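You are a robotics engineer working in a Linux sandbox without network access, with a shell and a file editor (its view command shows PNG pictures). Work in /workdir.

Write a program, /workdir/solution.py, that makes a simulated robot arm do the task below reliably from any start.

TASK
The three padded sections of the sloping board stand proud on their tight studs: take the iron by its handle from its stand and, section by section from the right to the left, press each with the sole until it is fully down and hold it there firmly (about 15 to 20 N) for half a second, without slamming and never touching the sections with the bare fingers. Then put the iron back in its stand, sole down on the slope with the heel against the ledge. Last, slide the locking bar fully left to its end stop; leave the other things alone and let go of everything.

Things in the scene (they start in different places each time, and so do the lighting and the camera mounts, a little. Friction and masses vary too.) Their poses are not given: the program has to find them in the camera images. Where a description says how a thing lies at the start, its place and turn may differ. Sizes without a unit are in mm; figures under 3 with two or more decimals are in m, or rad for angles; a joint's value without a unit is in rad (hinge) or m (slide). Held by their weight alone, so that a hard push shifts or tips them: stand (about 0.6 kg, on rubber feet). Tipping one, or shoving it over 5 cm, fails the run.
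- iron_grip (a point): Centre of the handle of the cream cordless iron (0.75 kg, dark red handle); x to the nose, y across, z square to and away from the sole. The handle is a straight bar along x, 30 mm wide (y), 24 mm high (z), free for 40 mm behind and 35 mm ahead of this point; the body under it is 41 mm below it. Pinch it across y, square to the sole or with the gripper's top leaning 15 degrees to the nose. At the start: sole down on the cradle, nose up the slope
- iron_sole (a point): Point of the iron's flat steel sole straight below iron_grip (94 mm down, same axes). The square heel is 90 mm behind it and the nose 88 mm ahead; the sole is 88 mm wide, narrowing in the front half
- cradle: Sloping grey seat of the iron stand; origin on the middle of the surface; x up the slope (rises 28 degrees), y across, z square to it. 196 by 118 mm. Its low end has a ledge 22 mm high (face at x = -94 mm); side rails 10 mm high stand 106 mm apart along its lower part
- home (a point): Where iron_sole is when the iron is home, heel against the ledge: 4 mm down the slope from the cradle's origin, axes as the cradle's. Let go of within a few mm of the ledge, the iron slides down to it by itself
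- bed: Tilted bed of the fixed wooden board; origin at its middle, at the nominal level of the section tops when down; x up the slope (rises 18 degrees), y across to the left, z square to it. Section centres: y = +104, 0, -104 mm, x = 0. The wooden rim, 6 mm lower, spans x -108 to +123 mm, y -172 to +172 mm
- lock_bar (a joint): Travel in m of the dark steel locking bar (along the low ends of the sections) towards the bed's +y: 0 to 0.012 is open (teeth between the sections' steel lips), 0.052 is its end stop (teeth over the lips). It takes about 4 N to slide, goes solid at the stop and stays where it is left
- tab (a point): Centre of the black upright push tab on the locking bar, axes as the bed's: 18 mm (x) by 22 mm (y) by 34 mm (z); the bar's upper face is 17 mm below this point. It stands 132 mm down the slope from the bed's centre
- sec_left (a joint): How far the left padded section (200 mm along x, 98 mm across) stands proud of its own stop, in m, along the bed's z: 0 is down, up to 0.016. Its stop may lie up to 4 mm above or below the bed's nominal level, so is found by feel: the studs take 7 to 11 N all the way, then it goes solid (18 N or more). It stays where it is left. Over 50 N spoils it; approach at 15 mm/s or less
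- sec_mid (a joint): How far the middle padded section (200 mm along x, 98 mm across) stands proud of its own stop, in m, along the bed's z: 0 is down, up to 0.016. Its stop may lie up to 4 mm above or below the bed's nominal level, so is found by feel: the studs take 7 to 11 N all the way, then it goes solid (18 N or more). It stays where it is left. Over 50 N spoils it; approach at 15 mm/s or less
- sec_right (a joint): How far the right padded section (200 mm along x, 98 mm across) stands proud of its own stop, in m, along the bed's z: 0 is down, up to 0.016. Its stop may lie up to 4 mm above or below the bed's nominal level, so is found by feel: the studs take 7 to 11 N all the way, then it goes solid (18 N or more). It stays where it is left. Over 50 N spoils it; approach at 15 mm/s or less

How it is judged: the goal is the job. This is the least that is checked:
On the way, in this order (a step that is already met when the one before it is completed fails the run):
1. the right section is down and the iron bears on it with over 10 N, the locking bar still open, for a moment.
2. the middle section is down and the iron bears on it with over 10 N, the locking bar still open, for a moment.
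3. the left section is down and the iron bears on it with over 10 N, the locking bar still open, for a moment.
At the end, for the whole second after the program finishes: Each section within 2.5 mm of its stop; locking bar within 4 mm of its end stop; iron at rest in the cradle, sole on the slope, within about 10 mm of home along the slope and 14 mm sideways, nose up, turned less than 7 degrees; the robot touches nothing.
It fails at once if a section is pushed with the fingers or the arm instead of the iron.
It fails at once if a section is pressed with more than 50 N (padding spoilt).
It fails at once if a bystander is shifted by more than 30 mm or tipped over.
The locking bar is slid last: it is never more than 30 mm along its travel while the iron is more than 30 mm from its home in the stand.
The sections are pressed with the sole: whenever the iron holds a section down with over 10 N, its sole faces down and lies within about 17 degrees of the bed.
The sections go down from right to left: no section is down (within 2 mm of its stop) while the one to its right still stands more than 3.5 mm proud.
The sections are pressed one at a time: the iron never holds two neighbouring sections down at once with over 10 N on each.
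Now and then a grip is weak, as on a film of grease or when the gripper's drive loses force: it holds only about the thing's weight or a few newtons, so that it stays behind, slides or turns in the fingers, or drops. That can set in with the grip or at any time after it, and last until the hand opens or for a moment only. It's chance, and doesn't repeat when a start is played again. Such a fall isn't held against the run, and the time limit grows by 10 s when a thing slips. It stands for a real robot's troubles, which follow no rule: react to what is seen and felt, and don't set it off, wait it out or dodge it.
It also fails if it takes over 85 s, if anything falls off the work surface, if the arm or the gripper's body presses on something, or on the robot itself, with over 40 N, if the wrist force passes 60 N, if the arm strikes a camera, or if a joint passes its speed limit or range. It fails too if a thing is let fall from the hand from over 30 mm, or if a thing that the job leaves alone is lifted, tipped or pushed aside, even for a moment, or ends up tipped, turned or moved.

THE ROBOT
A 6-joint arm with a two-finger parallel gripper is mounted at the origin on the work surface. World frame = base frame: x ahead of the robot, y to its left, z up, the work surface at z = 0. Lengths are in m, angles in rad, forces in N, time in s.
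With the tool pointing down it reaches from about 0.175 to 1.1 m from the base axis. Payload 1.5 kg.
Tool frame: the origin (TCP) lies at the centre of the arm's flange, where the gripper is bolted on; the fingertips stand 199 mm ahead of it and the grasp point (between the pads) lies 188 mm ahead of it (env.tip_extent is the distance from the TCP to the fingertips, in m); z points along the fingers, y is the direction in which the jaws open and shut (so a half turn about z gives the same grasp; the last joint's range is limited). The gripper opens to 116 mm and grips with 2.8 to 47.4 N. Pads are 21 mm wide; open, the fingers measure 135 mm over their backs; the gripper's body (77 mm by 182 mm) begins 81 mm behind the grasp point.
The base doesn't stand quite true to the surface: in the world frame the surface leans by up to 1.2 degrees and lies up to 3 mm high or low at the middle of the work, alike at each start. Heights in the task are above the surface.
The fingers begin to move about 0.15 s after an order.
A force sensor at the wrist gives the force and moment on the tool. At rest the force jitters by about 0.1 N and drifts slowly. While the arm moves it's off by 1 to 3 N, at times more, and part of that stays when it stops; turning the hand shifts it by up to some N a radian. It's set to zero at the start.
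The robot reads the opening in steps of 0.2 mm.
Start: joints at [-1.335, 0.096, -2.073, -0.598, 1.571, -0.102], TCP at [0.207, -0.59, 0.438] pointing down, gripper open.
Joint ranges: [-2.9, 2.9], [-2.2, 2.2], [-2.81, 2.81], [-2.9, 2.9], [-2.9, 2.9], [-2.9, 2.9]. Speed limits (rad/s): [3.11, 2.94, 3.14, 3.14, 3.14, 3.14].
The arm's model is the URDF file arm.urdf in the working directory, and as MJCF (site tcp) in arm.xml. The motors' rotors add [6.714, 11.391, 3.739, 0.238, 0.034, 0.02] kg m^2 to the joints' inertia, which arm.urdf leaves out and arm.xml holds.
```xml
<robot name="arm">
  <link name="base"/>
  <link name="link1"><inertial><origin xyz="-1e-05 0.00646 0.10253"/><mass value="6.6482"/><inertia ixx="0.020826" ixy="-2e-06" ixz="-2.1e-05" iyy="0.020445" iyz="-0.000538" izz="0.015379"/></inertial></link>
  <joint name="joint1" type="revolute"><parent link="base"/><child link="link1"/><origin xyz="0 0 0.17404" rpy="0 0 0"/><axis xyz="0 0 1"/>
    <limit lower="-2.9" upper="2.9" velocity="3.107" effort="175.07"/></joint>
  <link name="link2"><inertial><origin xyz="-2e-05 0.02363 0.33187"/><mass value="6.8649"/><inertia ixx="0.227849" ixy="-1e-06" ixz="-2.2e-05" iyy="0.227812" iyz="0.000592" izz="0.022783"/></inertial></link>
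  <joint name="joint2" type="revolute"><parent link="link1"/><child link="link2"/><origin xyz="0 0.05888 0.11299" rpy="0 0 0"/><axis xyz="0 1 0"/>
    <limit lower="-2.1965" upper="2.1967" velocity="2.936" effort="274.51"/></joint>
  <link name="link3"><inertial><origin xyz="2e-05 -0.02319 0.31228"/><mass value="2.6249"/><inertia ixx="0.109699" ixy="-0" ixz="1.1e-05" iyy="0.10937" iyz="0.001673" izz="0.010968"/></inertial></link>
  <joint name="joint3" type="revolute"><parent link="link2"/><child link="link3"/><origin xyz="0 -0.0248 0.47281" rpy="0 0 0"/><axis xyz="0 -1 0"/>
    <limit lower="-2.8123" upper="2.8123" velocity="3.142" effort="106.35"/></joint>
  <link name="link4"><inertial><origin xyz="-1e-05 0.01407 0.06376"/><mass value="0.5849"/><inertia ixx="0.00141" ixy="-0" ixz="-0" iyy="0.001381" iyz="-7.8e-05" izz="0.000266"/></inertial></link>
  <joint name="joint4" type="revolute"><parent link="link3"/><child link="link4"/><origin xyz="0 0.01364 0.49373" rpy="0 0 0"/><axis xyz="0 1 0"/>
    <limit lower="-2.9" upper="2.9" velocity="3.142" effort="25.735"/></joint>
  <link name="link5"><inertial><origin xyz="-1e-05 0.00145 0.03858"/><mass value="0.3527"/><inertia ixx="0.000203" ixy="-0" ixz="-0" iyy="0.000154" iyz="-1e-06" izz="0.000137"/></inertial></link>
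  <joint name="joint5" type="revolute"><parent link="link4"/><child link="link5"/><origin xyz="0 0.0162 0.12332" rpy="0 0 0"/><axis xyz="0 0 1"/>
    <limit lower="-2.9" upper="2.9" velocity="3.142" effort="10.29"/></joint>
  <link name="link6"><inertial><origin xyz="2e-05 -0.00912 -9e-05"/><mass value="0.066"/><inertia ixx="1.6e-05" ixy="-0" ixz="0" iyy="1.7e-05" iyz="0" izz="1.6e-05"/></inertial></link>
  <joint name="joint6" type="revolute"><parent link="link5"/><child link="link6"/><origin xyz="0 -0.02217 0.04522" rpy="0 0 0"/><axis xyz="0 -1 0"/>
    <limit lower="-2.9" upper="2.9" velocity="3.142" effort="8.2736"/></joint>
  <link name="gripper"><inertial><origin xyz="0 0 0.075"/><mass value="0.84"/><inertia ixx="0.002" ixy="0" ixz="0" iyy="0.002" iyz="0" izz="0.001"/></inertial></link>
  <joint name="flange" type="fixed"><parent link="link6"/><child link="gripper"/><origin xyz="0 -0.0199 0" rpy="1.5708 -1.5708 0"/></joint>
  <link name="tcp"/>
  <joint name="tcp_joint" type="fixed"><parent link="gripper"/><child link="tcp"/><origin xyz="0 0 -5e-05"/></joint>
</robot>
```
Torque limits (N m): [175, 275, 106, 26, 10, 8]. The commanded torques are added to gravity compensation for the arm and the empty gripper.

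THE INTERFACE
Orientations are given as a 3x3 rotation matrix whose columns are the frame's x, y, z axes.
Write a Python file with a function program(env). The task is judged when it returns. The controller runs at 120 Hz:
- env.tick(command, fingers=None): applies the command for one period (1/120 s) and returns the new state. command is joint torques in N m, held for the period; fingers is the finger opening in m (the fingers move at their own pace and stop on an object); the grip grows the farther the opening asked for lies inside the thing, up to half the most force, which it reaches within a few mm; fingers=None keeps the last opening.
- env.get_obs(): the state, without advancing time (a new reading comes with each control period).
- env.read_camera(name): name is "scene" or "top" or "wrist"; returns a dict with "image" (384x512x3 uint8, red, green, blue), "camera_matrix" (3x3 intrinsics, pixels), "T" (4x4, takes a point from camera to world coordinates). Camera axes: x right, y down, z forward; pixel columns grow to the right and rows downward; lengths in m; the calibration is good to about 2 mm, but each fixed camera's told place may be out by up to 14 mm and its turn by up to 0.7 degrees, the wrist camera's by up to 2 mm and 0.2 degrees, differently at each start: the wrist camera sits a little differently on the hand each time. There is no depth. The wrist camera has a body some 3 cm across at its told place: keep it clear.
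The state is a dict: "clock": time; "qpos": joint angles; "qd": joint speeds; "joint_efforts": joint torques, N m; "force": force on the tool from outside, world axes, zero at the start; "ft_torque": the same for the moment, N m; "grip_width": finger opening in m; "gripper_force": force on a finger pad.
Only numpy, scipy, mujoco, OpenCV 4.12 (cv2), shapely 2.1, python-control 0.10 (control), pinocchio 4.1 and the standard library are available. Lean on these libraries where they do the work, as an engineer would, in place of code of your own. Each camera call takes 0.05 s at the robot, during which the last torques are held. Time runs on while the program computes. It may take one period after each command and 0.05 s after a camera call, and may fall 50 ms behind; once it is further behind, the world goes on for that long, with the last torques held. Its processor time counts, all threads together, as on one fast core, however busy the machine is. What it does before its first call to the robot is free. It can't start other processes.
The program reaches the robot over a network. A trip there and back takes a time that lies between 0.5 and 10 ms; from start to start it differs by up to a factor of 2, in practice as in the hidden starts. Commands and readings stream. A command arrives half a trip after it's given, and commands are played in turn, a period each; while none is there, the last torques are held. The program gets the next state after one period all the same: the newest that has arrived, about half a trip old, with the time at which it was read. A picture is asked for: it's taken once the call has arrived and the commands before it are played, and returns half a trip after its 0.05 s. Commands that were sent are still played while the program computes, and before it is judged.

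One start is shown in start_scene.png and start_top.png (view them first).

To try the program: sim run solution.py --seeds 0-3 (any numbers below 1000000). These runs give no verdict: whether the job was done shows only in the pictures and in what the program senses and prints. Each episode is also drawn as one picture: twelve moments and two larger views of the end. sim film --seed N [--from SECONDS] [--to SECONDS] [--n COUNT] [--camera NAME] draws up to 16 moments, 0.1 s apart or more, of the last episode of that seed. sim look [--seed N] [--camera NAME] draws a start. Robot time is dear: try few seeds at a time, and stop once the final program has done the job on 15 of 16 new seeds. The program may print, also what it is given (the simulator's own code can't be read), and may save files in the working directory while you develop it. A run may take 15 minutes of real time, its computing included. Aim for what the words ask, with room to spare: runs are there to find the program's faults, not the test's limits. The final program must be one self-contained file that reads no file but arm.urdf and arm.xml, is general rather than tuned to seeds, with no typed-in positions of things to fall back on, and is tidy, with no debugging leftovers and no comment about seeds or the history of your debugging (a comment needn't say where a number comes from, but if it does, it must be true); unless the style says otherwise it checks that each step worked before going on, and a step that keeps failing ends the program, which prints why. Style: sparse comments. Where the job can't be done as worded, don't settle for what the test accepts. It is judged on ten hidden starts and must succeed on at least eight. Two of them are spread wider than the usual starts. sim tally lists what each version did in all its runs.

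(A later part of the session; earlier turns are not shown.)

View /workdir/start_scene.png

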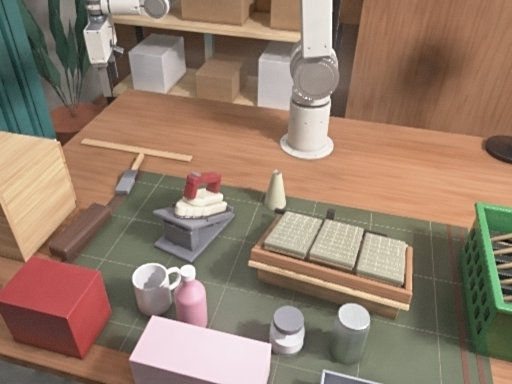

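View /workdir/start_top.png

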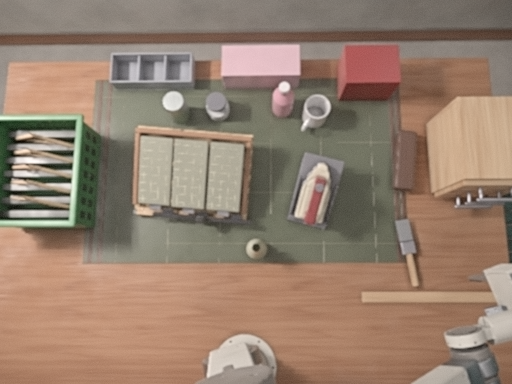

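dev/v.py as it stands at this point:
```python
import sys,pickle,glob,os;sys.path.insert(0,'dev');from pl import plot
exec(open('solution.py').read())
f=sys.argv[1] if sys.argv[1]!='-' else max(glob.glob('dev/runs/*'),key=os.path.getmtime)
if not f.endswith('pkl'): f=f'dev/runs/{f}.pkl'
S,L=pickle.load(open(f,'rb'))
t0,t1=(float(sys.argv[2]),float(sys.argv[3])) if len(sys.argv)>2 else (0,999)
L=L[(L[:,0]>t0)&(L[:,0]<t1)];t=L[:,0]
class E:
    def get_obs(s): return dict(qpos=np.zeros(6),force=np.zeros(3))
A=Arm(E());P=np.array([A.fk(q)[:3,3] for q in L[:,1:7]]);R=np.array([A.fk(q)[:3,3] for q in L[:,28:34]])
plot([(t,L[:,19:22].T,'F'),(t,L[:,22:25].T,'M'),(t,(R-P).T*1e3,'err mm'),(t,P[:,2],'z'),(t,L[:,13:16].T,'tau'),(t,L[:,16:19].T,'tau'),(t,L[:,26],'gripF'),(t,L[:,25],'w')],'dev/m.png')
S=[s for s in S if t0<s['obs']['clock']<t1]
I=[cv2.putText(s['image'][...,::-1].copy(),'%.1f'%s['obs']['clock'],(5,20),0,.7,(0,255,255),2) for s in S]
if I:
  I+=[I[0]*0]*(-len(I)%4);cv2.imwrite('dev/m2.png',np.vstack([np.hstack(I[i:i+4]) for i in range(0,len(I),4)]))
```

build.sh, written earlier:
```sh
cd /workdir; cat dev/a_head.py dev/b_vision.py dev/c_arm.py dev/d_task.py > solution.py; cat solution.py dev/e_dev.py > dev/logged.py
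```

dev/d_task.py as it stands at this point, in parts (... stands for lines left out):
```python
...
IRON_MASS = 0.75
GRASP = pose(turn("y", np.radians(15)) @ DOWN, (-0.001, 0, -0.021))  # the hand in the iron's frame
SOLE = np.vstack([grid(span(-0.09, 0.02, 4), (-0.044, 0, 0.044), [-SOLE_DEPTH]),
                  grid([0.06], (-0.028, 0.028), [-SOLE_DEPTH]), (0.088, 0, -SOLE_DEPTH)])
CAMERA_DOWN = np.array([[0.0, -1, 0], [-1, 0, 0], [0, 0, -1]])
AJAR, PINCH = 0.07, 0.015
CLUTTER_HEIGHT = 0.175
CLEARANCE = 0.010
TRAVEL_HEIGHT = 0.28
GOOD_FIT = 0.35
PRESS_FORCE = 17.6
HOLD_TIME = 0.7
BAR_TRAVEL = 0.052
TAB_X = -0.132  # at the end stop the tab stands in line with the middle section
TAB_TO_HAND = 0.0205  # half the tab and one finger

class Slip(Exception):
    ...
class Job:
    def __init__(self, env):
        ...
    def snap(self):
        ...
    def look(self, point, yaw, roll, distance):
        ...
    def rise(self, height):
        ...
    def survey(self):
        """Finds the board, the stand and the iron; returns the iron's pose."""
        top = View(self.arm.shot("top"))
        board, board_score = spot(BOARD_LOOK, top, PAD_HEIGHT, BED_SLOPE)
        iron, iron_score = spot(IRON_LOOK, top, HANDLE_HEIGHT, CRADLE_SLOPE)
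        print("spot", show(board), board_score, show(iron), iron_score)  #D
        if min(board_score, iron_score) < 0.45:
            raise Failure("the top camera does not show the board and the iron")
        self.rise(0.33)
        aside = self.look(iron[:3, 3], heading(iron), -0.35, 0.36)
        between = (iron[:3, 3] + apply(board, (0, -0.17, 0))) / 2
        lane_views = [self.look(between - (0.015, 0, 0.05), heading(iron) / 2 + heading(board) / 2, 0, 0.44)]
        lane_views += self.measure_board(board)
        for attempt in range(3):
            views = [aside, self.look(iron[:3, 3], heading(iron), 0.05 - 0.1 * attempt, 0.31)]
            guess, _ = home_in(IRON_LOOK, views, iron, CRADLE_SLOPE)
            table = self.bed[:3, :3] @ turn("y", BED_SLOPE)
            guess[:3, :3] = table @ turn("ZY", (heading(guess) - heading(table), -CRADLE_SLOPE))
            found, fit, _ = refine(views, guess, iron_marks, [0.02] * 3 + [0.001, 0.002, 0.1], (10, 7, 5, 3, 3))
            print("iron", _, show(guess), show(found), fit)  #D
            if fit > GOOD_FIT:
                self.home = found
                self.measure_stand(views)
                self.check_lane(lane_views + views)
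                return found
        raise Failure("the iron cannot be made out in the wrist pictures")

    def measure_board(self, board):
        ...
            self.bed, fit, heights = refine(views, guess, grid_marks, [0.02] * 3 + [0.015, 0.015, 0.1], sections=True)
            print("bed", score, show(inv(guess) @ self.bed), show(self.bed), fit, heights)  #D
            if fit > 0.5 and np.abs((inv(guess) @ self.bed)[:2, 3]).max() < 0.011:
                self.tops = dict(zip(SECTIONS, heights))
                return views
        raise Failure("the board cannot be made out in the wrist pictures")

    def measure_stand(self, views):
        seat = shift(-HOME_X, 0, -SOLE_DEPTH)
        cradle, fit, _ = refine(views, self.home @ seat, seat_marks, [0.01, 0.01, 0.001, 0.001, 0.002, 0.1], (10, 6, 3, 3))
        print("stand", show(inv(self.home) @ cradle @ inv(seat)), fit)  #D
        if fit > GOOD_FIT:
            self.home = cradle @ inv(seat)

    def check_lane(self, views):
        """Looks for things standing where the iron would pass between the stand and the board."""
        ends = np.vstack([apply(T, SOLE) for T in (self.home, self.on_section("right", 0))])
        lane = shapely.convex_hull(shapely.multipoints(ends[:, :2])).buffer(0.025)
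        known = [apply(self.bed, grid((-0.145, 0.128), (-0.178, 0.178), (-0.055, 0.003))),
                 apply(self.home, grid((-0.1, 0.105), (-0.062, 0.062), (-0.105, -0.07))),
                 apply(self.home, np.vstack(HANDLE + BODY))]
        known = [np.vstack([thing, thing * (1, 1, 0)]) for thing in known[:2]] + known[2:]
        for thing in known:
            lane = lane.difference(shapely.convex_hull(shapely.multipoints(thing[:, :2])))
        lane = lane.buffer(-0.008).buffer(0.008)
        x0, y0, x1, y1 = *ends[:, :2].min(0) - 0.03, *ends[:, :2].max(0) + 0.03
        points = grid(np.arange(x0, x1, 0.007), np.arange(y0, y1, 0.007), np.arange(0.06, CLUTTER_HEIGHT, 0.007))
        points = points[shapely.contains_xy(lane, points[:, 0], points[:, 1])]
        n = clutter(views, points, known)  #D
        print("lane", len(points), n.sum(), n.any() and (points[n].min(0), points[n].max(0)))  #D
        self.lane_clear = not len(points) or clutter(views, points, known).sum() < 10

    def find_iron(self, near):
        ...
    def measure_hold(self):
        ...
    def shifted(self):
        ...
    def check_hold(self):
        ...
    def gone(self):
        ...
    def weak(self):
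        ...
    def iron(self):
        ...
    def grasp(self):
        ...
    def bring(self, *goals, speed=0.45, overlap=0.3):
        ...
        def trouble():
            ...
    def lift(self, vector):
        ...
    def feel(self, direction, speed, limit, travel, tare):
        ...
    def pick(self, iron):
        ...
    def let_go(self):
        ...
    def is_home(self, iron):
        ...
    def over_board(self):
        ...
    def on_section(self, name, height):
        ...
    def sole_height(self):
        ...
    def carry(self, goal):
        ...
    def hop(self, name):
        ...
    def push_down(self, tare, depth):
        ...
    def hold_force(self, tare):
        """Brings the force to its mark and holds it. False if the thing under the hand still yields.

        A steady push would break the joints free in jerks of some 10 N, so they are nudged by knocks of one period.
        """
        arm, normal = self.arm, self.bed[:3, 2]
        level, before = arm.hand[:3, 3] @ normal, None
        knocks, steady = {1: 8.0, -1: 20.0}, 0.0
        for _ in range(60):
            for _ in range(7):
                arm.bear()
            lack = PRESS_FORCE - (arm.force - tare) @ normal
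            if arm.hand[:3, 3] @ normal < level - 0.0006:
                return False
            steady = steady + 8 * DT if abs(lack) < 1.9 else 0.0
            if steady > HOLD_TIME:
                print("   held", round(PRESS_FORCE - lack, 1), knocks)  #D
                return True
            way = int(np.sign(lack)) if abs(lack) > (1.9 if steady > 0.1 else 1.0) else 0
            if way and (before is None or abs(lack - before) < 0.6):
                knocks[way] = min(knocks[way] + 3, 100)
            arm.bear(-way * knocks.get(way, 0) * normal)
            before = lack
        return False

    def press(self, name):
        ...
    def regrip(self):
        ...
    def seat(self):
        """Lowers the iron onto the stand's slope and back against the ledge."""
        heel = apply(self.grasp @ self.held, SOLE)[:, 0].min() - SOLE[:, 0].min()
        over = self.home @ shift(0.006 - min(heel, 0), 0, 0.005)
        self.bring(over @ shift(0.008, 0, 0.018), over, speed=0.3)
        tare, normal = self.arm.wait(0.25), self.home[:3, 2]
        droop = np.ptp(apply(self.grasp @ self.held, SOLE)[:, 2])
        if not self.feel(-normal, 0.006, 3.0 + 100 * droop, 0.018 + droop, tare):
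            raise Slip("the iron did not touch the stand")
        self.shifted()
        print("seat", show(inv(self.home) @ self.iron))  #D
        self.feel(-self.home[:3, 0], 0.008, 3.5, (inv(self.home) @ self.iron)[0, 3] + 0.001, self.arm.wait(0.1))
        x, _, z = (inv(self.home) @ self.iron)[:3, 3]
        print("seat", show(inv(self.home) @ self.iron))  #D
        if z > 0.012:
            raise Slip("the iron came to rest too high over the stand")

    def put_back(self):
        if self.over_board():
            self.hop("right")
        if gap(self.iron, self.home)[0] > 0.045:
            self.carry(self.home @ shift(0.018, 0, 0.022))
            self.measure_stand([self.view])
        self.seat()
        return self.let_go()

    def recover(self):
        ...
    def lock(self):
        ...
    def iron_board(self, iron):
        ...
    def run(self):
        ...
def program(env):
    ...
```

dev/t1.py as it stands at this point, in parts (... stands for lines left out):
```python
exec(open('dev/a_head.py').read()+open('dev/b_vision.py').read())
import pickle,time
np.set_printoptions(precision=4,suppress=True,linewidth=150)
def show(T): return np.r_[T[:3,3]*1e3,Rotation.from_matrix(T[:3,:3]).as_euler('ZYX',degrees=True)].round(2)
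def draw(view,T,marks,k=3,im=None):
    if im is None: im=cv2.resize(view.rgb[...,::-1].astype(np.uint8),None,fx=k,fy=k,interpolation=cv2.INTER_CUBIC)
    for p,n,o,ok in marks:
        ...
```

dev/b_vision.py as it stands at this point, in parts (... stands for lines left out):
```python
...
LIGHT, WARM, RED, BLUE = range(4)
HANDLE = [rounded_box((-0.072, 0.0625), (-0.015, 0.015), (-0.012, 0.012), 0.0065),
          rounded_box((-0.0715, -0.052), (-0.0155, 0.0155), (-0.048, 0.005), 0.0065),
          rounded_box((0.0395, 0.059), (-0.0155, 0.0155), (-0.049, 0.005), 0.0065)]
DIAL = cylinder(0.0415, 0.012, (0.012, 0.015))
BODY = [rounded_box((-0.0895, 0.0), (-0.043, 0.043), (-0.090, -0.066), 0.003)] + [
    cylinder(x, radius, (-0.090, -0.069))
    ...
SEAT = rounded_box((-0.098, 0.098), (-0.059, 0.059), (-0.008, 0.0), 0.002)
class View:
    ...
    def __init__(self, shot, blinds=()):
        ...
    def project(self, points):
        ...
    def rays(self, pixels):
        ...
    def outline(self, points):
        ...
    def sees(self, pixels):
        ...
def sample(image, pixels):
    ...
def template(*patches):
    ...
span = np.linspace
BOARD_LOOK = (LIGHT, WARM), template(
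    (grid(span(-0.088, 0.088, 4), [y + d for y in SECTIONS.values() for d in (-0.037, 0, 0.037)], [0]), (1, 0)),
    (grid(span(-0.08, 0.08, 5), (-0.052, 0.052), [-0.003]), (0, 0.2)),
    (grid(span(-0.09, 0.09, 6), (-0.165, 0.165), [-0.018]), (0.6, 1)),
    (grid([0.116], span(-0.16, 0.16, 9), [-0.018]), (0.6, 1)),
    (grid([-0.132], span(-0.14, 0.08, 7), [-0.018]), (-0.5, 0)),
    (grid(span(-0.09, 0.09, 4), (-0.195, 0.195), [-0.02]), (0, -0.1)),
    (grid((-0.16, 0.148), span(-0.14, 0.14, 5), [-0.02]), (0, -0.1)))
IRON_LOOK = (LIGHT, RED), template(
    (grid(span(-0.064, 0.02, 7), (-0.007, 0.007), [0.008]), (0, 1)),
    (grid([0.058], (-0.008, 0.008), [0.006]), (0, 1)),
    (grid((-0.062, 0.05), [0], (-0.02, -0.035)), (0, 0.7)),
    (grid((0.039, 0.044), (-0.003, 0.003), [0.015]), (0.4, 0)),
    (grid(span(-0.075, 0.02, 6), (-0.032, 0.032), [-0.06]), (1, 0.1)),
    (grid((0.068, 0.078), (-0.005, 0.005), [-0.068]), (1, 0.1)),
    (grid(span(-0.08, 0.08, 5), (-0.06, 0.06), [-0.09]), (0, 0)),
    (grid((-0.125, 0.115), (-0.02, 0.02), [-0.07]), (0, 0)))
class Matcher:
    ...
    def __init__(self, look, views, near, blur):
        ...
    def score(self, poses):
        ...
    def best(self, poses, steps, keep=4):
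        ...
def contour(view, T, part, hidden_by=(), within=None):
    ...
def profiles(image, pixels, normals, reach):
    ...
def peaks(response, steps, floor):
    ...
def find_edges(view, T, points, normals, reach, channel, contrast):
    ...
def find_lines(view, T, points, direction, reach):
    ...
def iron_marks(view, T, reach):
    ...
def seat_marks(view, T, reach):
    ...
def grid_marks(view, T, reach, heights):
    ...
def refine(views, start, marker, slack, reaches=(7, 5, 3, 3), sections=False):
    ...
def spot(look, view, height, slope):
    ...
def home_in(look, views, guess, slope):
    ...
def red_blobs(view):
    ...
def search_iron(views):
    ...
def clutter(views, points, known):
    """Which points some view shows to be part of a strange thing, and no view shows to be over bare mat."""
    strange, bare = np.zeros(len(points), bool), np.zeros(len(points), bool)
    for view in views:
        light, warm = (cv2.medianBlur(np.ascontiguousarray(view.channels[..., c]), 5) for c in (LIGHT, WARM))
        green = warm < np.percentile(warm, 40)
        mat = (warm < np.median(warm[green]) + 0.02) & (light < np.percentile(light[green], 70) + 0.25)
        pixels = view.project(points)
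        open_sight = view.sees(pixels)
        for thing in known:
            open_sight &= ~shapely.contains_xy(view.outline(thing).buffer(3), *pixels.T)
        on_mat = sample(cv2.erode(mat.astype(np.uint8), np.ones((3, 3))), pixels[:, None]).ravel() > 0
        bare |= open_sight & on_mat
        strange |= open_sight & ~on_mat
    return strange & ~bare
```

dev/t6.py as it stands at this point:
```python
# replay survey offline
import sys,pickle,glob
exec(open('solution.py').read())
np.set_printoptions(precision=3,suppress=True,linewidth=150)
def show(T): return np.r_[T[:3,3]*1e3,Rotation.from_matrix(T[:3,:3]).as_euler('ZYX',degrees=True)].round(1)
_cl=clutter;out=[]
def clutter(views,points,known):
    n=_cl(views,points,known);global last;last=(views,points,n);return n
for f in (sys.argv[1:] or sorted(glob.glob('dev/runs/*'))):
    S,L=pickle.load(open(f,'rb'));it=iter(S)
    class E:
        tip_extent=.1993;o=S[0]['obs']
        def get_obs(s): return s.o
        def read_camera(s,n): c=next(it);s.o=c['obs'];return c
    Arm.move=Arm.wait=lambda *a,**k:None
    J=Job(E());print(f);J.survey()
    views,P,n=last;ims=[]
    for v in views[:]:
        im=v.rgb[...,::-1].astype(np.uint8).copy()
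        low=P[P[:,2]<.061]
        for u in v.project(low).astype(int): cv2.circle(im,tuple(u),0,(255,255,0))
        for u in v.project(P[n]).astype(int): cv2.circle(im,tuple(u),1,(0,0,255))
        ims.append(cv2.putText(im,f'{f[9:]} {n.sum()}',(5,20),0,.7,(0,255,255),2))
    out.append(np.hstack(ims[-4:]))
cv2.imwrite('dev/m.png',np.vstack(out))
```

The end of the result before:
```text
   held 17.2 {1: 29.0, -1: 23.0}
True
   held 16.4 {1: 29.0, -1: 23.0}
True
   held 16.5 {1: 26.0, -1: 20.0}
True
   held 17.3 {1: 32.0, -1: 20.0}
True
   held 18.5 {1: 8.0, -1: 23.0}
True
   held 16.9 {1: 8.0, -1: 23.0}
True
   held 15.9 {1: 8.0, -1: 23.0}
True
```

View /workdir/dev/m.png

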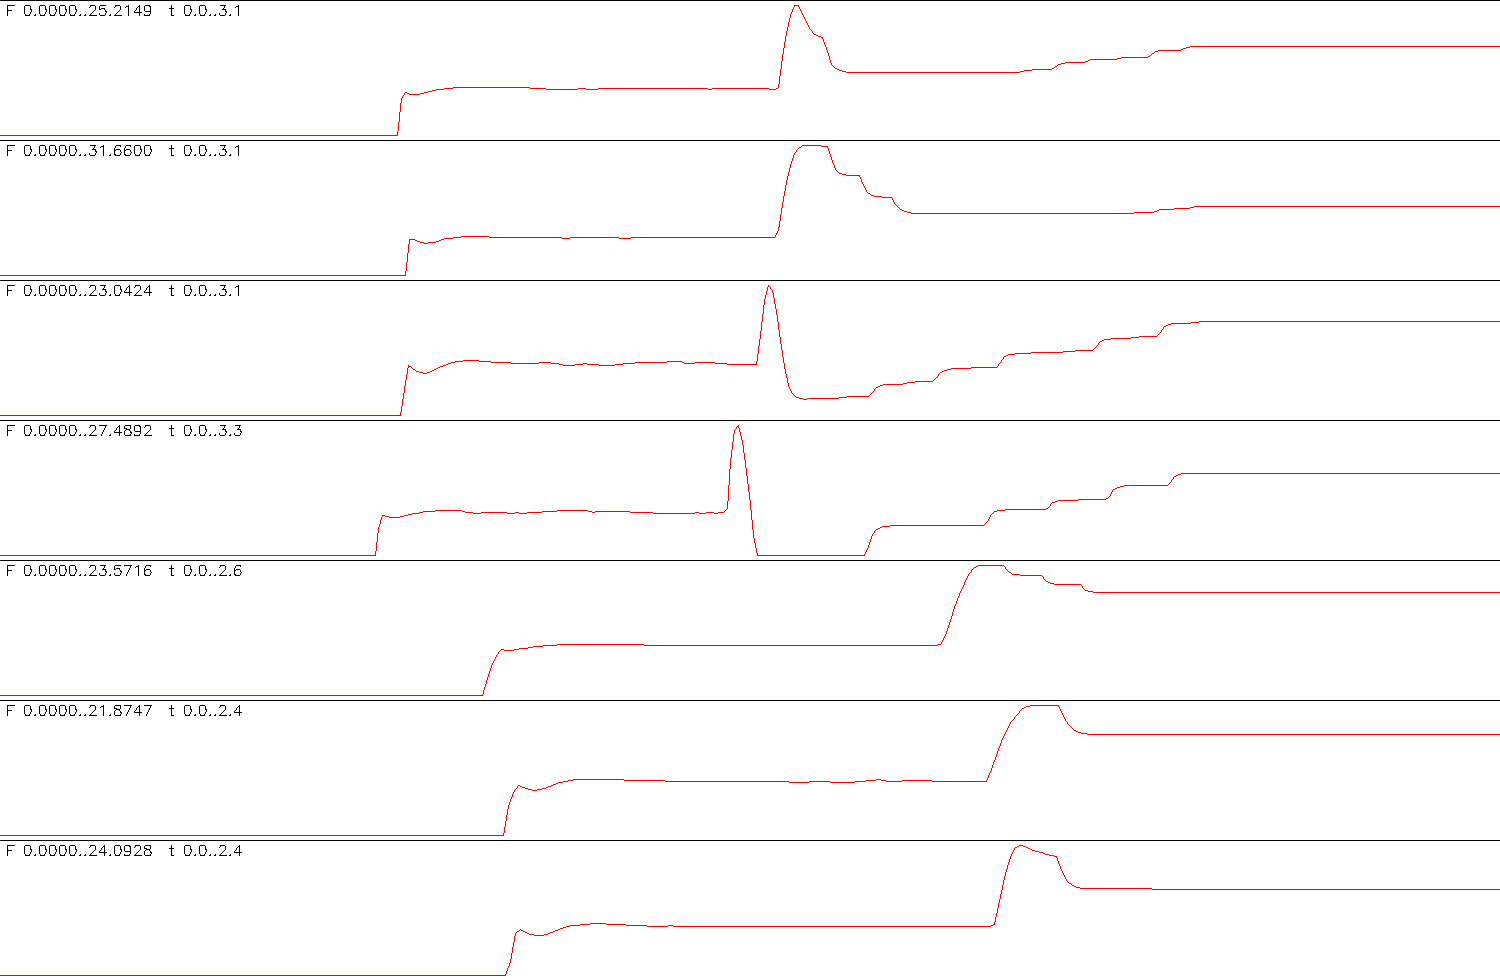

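```bash
cd /workdir; export OMP_NUM_THREADS=1; python - <<'E'
s=open('dev/d_task.py').read()
s=s.replace("{1: 8.0, -1: 20.0}","{1: 14.0, -1: 20.0}").replace(".sum() < 10",".sum() < 20").replace("(-0.145, 0.128), (-0.178, 0.178)","(-0.145, 0.132), (-0.18, 0.18)")
s=s.replace('''            self.carry(self.home @ shift(0.018, 0, 0.022))
            self.measure_stand([self.view])
''','''            self.carry(self.home @ shift(0.018, 0, 0.022))
''')
s=s.replace('''        over = self.home @ shift(0.006 - min(heel, 0), 0, 0.005)
        self.bring(over @ shift(0.008, 0, 0.018), over, speed=0.3)
''','''        over = shift(0.006 - min(heel, 0), 0, 0.006)
        self.bring(self.home @ over @ shift(0.012, 0, 0.016))
        self.check_hold()
        self.measure_stand([self.view])
        self.bring(self.home @ over, speed=0.25)
''')
open('dev/d_task.py','w').write(s)
E
sh dev/build.sh; mv dev/runs/* dev/old/; sim run dev/logged.py --seeds 108 | grep -v "  hold";  sim run dev/logged.py --seeds 6-8 | grep -v "  hold"; python dev/t6.py | grep lane; cp dev/m.png dev/m3.png; python dev/v.py - 9 45
```

View /workdir/dev/m.png

View /workdir/dev/m3.png

```text
seed 108: ran (47.71 s, 0.52 s of it while the program computed)
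  peaks (forces smoothed over 0.04 s; joint_speed as a share of its limit): {'wrist_N': 13.83, 'joint_speed': 0.55}
  printed:
    spot [548.3 189.4  97.    2.7 -18.    0. ] 0.7942966606502424 [ 395.2 -288.8  150.     4.7  -28.    -0. ] 0.7632981068800511
    bed 0.7661374789146105 [ 2.1 -0.4  1.6  1.2  0.2  0.4] [548.7 197.8  94.    2.4 -17.8  -0. ] 0.9711538461538461 [-0.0022 -0.0015  0.0037]
    iron [] [ 393.4 -278.   146.2    4.9  -27.8   -0. ] [ 391.1 -279.3  151.     4.2  -27.8    0.3] 0.4475043029259897
    stand [ 0.6  0.4  0.2  0.3  0.  -0. ] 0.6041666666666666
    lane 18462 92 (array([ 0.3713, -0.0963,  0.06  ]), array([0.3993, 0.0017, 0.172 ]))
    carry False [0.1478 0.1059]
       held 18.4 {1: 14.0, -1: 20.0}
    right top -2.2 stop -8.1 True False
    The right section is down.
       held 17.2 {1: 26.0, -1: 23.0}
    middle top -1.5 stop -10.9 True False
    The middle section is down.
       held 16.7 {1: 23.0, -1: 23.0}
    left top 3.7 stop -5.9 True False
    The left section is down.
    carry False [0.1151 0.1314]
    stand [ 0.4 -0.7 -0.1 -1.1  0.   0. ] 0.42
    seat [ 6.6 -0.1 -0.  -0.3 -0.1 -0.1]
    seat [-0.4 -0.1  0.   0.3 -0.   0.1]
    let go [-1.2  0.  -0.1  1.4  0.4 -0. ] 0.39371980676328505
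    The iron is back in its stand.
    bar -3.7281796004644263e-06 14.671215620219595 6
    Done.
    dev/runs/8de91f.pkl
seed 108 drawn, picture: /workdir/pics/film_16_108.png
1 run
seed 6: ran (52.85 s, 0.6 s of it while the program computed)
  peaks (forces smoothed over 0.04 s; joint_speed as a share of its limit): {'wrist_N': 15.39, 'joint_speed': 0.55}
  printed:
    spot [559.8 160.   97.   16.  -18.    0. ] 0.7525242035253692 [ 452.6 -175.7  150.    -6.6  -28.     0. ] 0.7632975873905327
    bed 0.7377097693605372 [-2.5  2.2  0.8 -0.9  0.3 -0.1] [564.2 161.7  98.4  15.8 -17.6   0.2] 0.967948717948718 [ 0.0009 -0.0033  0.0024]
    iron [] [ 455.5 -175.2  146.9   -6.7  -27.6    0.1] [ 453.9 -173.3  149.2   -8.4  -27.6    0.9] 0.5716753022452504
    stand [ 1.2 -3.1 -0.  -0.   0.  -0. ] 0.6638655462184874
    lane 8075 29 (array([ 0.4808, -0.0547,  0.06  ]), array([ 0.5018, -0.0477,  0.172 ]))
    carry False [0.1494 0.1029]
    Slip at 12 s: the iron has moved in the fingers.
       held 16.3 {1: 17.0, -1: 20.0}
    right top 0.9 stop -15.9 True False
    The right section is down.
       held 16.9 {1: 29.0, -1: 20.0}
    middle top -3.3 stop -11.7 True False
    The middle section is down.
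       held 16.0 {1: 17.0, -1: 20.0}
    left top 2.4 stop -13.3 True False
    The left section is down.
    carry False [0.1164 0.1331]
    stand [ 0.6 -1.2 -0.2  0.6  0.   0. ] 0.5604395604395604
    seat [13.5 -0.6  0.2  0.6  4.2  2.2]
    seat [ 0.8 -0.2  0.3  1.9  4.2  2.7]
    let go [-2.   0.6 -0.  -0.6  0.1 -0. ] 0.4527363184079602
    The iron is back in its stand.
    bar -0.0007029142327854149 14.129280985877035 6
    Done.
    dev/runs/4219ee.pkl
seed 7: ran (44.77 s, 0.53 s of it while the program computed)
  peaks (forces smoothed over 0.04 s; joint_speed as a share of its limit): {'wrist_N': 17.99, 'joint_speed': 0.54}
  printed:
    spot [567.   99.   97.  -22.7 -18.    0. ] 0.7242566972876676 [ 477.7 -252.2  150.     5.4  -28.     0. ] 0.780219791496878
    bed 0.7374237091978373 [-2.7  2.7  3.2  0.2  0.  -0.6] [566.5 101.4  97.1 -22.4 -18.   -0.7] 0.9647435897435898 [ 0.004  -0.0016 -0.0023]
    iron [] [ 477.9 -250.4  147.     3.6  -27.7   -0.6] [ 477.2 -249.6  149.     2.8  -27.7   -0.3] 0.6813559322033899
    stand [ 1.4 -1.2 -0.2  0.7  0.   0. ] 0.5084745762711864
    lane 8466 16 (array([ 0.4074, -0.125 ,  0.095 ]), array([ 0.6244, -0.034 ,  0.172 ]))
    carry True [0.0706 0.0093]
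       held 16.8 {1: 20.0, -1: 23.0}
    right top 4.0 stop -6.3 True False
    The right section is down.
       held 17.7 {1: 14.0, -1: 20.0}
    middle top -1.6 stop -10.5 True False
    The middle section is down.
       held 16.5 {1: 17.0, -1: 20.0}
    left top -2.3 stop -11.6 True False
    The left section is down.
    carry True [0.0092 0.046 ]
    stand [ 0.7 -0.6  0.8 -0.1 -0.  -0. ] 0.5678391959798995
    seat [ 6.6 -0.1  0.3  0.1 -0.2  0. ]
    seat [-1.4  0.1  0.3 -0.4 -0.  -0.1]
    let go [-2.2  0.7 -0.  -0.5  0.   0. ] 0.6368038740920097
    The iron is back in its stand.
    bar -0.00022466446648620672 17.56752179763716 6
    Done.
    dev/runs/19c8f6.pkl
seed 8: ran (44.09 s, 0.53 s of it while the program computed)
  peaks (forces smoothed over 0.04 s; joint_speed as a share of its limit): {'wrist_N': 13.95, 'joint_speed': 0.55}
  printed:
    spot [561.6 120.   97.   -2.6 -18.   -0. ] 0.795177905885849 [ 468.5 -199.2  150.    -6.7  -28.     0. ] 0.8192001826560269
    bed 0.7608332937211556 [ 1.   1.9  1.6 -0.5  0.2 -0.1] [560.3 126.9  94.3  -2.1 -17.8   0. ] 0.9743589743589743 [-0.0002 -0.0007  0.001 ]
    iron [] [ 466.3 -192.3  146.3   -7.6  -27.8    0. ] [ 465.6 -191.9  147.8   -8.1  -27.8    0.2] 0.5609756097560976
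    stand [ 1.4 -0.4  0.1 -0.6  0.  -0. ] 0.6567796610169492
    lane 6409 5 (array([ 0.43  , -0.0714,  0.06  ]), array([ 0.437 , -0.0644,  0.137 ]))
    carry True [0.0341 0.    ]
       held 17.0 {1: 26.0, -1: 20.0}
    right top -0.2 stop -9.3 True False
    The right section is down.
       held 16.5 {1: 26.0, -1: 23.0}
    middle top -0.7 stop -9.6 True False
    The middle section is down.
       held 16.8 {1: 26.0, -1: 23.0}
    left top 1.0 stop -8.2 True False
    The left section is down.
    carry True [0.     0.0141]
    stand [-0.2 -2.7  0.5  1.7 -0.   0. ] 0.5435897435897435
    seat [ 6.7 -0.1 -0.3 -0.3 -0.2 -0.1]
    seat [-0.8 -0.2 -0.2  0.  -0.  -0. ]
    let go [-1.2 -0.3 -0.1 -0.9 -0.6 -0.1] 0.6086956521739131
    The iron is back in its stand.
    bar 0.000128748427728715 14.116510039809045 6
    Done.
    dev/runs/192c3e.pkl
seed 6 drawn, picture: /workdir/pics/film_19_6.png
seed 7 drawn, picture: /workdir/pics/film_19_7.png
seed 8 drawn, picture: /workdir/pics/film_19_8.png
3 run
Traceback (most recent call last):
  File "/workdir/dev/t6.py", line 16, in <module>
    J=Job(E());print(f);J.survey()
                        ~~~~~~~~^^
  File "<string>", line 626, in survey
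  File "<string>", line 607, in look
  File "<string>", line 529, in swing
  File "<string>", line 509, in follow
  File "<string>", line 462, in step
AttributeError: 'E' object has no attribute 'tick'
```

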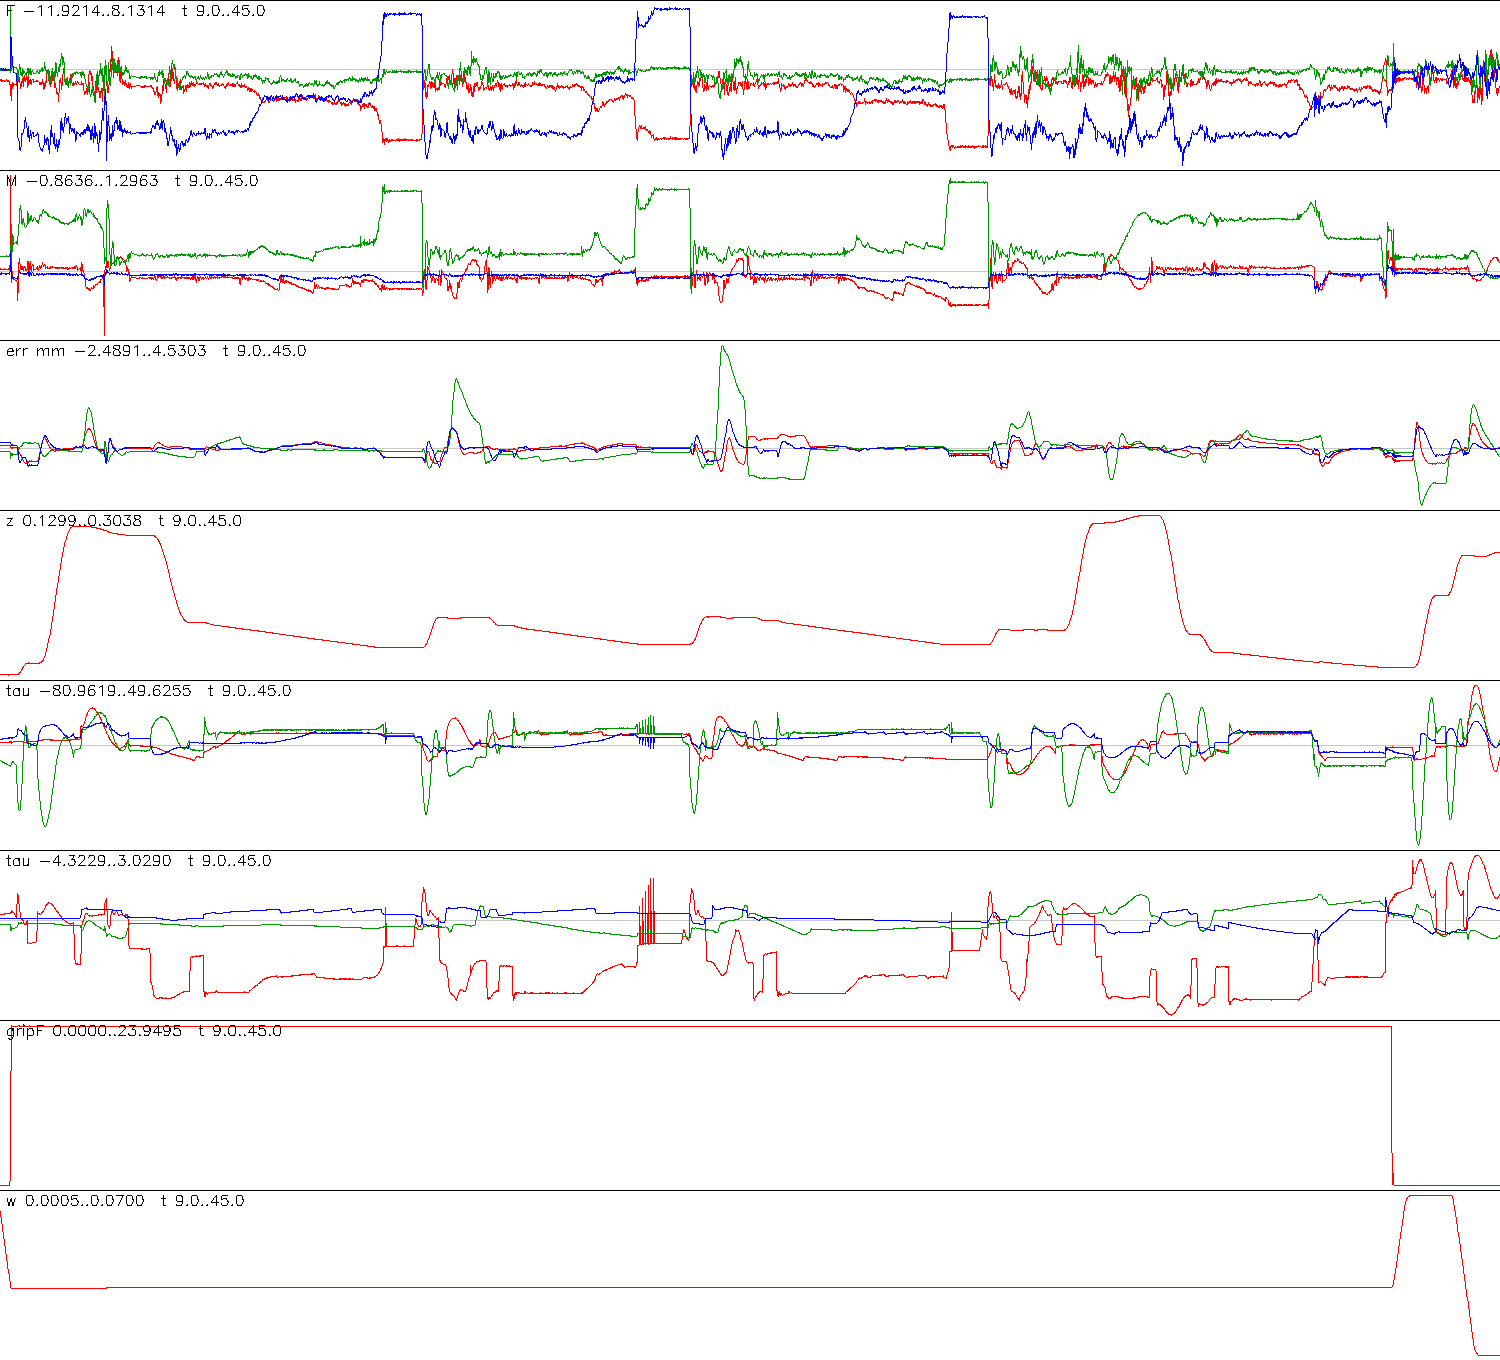

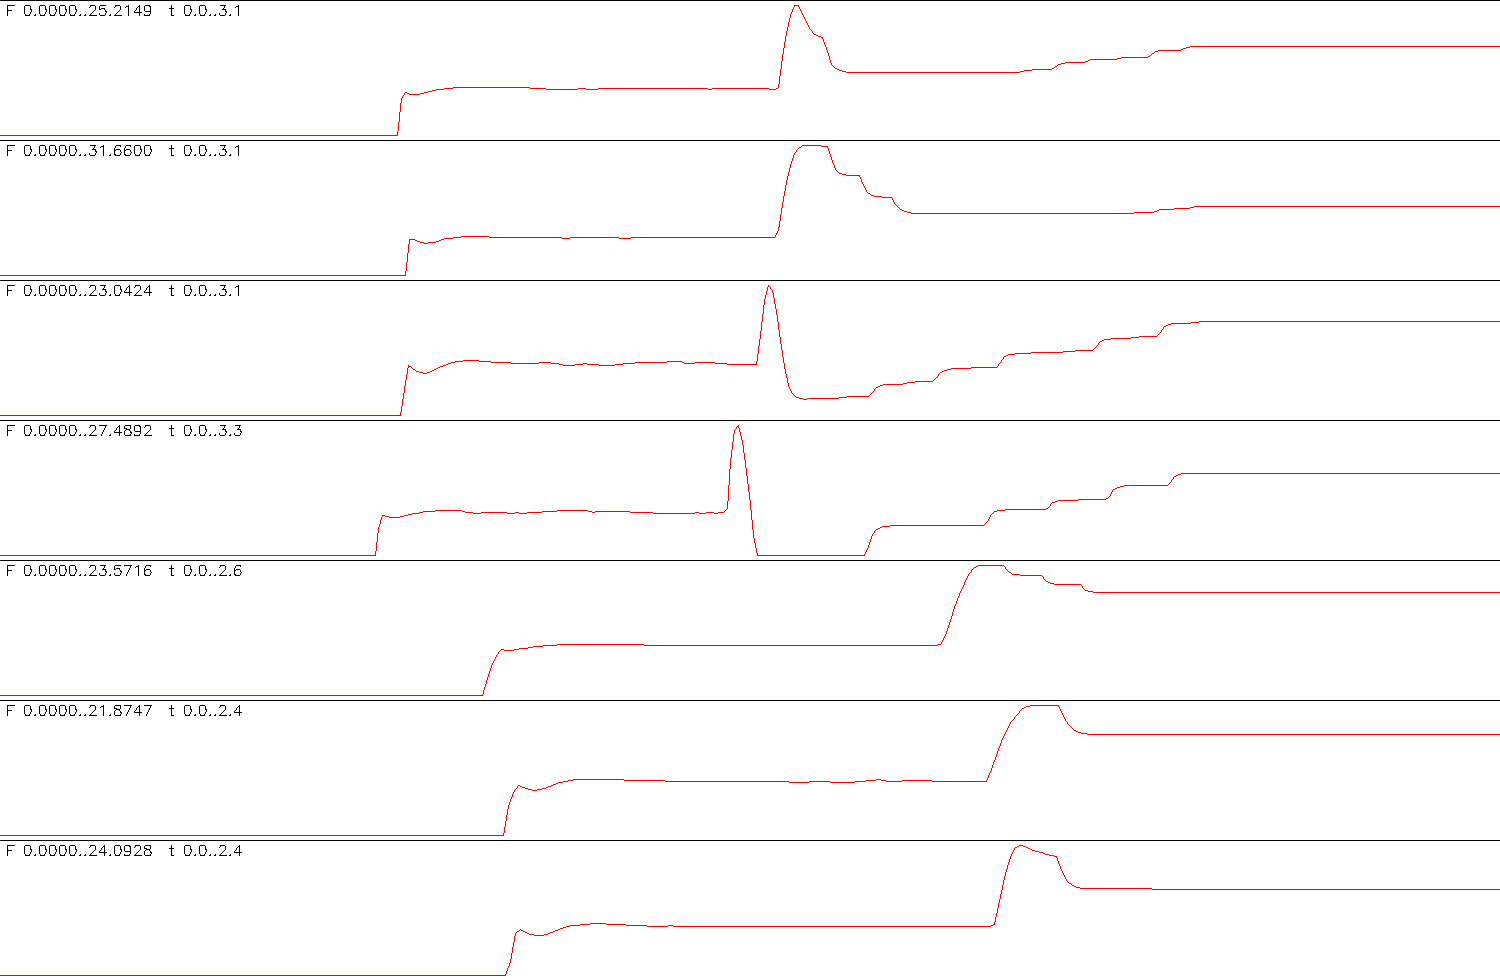

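```bash
cd /workdir; export OMP_NUM_THREADS=1; python - <<'E'
s=open('dev/d_task.py').read()
s=s.replace("GOOD_FIT = 0.35","GOOD_FIT = 0.3")
s=s.replace("                self.measure_stand(views)\n","                self.home = self.measure_stand(views)\n")
s=s.replace('''        if fit > GOOD_FIT:
            self.home = cradle @ inv(seat)
''','''        return cradle @ inv(seat) if fit > 0.4 else self.home
''').replace("    def measure_stand(self, views):\n",'''    def measure_stand(self, views):
        """The iron's home pose by the outline of the stand."""
''')
s=s.replace("        self.measure_stand([self.view])\n","""        home = self.measure_stand([self.view])
        if gap(home, self.home)[0] > 0.005 or gap(home, self.home)[1] > np.radians(3):  # the stand has been nudged
            self.home = home
""")
open('dev/d_task.py','w').write(s)
s=open('dev/b_vision.py').read()
s=s.replace('''        light, warm = (cv2.medianBlur(np.ascontiguousarray(view.channels[..., c]), 5) for c in (LIGHT, WARM))
''','''        light, warm, red, _ = (cv2.medianBlur(channel, 5) for channel in cv2.split(view.channels))
''').replace('''        pixels = view.project(points)
        open_sight''','''        wood = (warm > 0.08) & (red < 0.03)
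        pixels = view.project(points)
        open_sight''').replace('''        on_mat = sample(cv2.erode(mat.astype(np.uint8), np.ones((3, 3))), pixels[:, None]).ravel() > 0
        bare |= open_sight & on_mat
        strange |= open_sight & ~on_mat
''','''        plain = sample(cv2.erode((mat | wood).astype(np.uint8), np.ones((3, 3))), pixels[:, None]).ravel() > 0
        bare |= open_sight & plain
        strange |= open_sight & ~plain
''').replace("over bare mat","over bare mat or wood")
open('dev/b_vision.py','w').write(s)
E
sh dev/build.sh; sed -i 's/Arm.move=Arm.wait=/Arm.move=Arm.swing=Arm.wait=/; s/np.hstack(ims\[-4:\])/np.hstack([ims[i] for i in (0,1,3,4)])/' dev/t6.py; python dev/t6.py dev/runs/{8de91f,4219ee,19c8f6}.pkl dev/old/{df851f,e4753c,d0c268}.pkl | grep lane
```

View /workdir/dev/m.png

```text
lane 18462 92 (array([ 0.371, -0.096,  0.06 ]), array([0.399, 0.002, 0.172]))
lane 8075 29 (array([ 0.481, -0.055,  0.06 ]), array([ 0.502, -0.048,  0.172]))
lane 8466 16 (array([ 0.407, -0.125,  0.095]), array([ 0.624, -0.034,  0.172]))
lane 16473 492 (array([ 0.575, -0.19 ,  0.067]), array([0.666, 0.034, 0.172]))
lane 18309 925 (array([ 0.547, -0.236,  0.06 ]), array([0.708, 0.065, 0.172]))
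lane 7089 17 (array([ 0.644, -0.076,  0.067]), array([ 0.665, -0.062,  0.116]))
```

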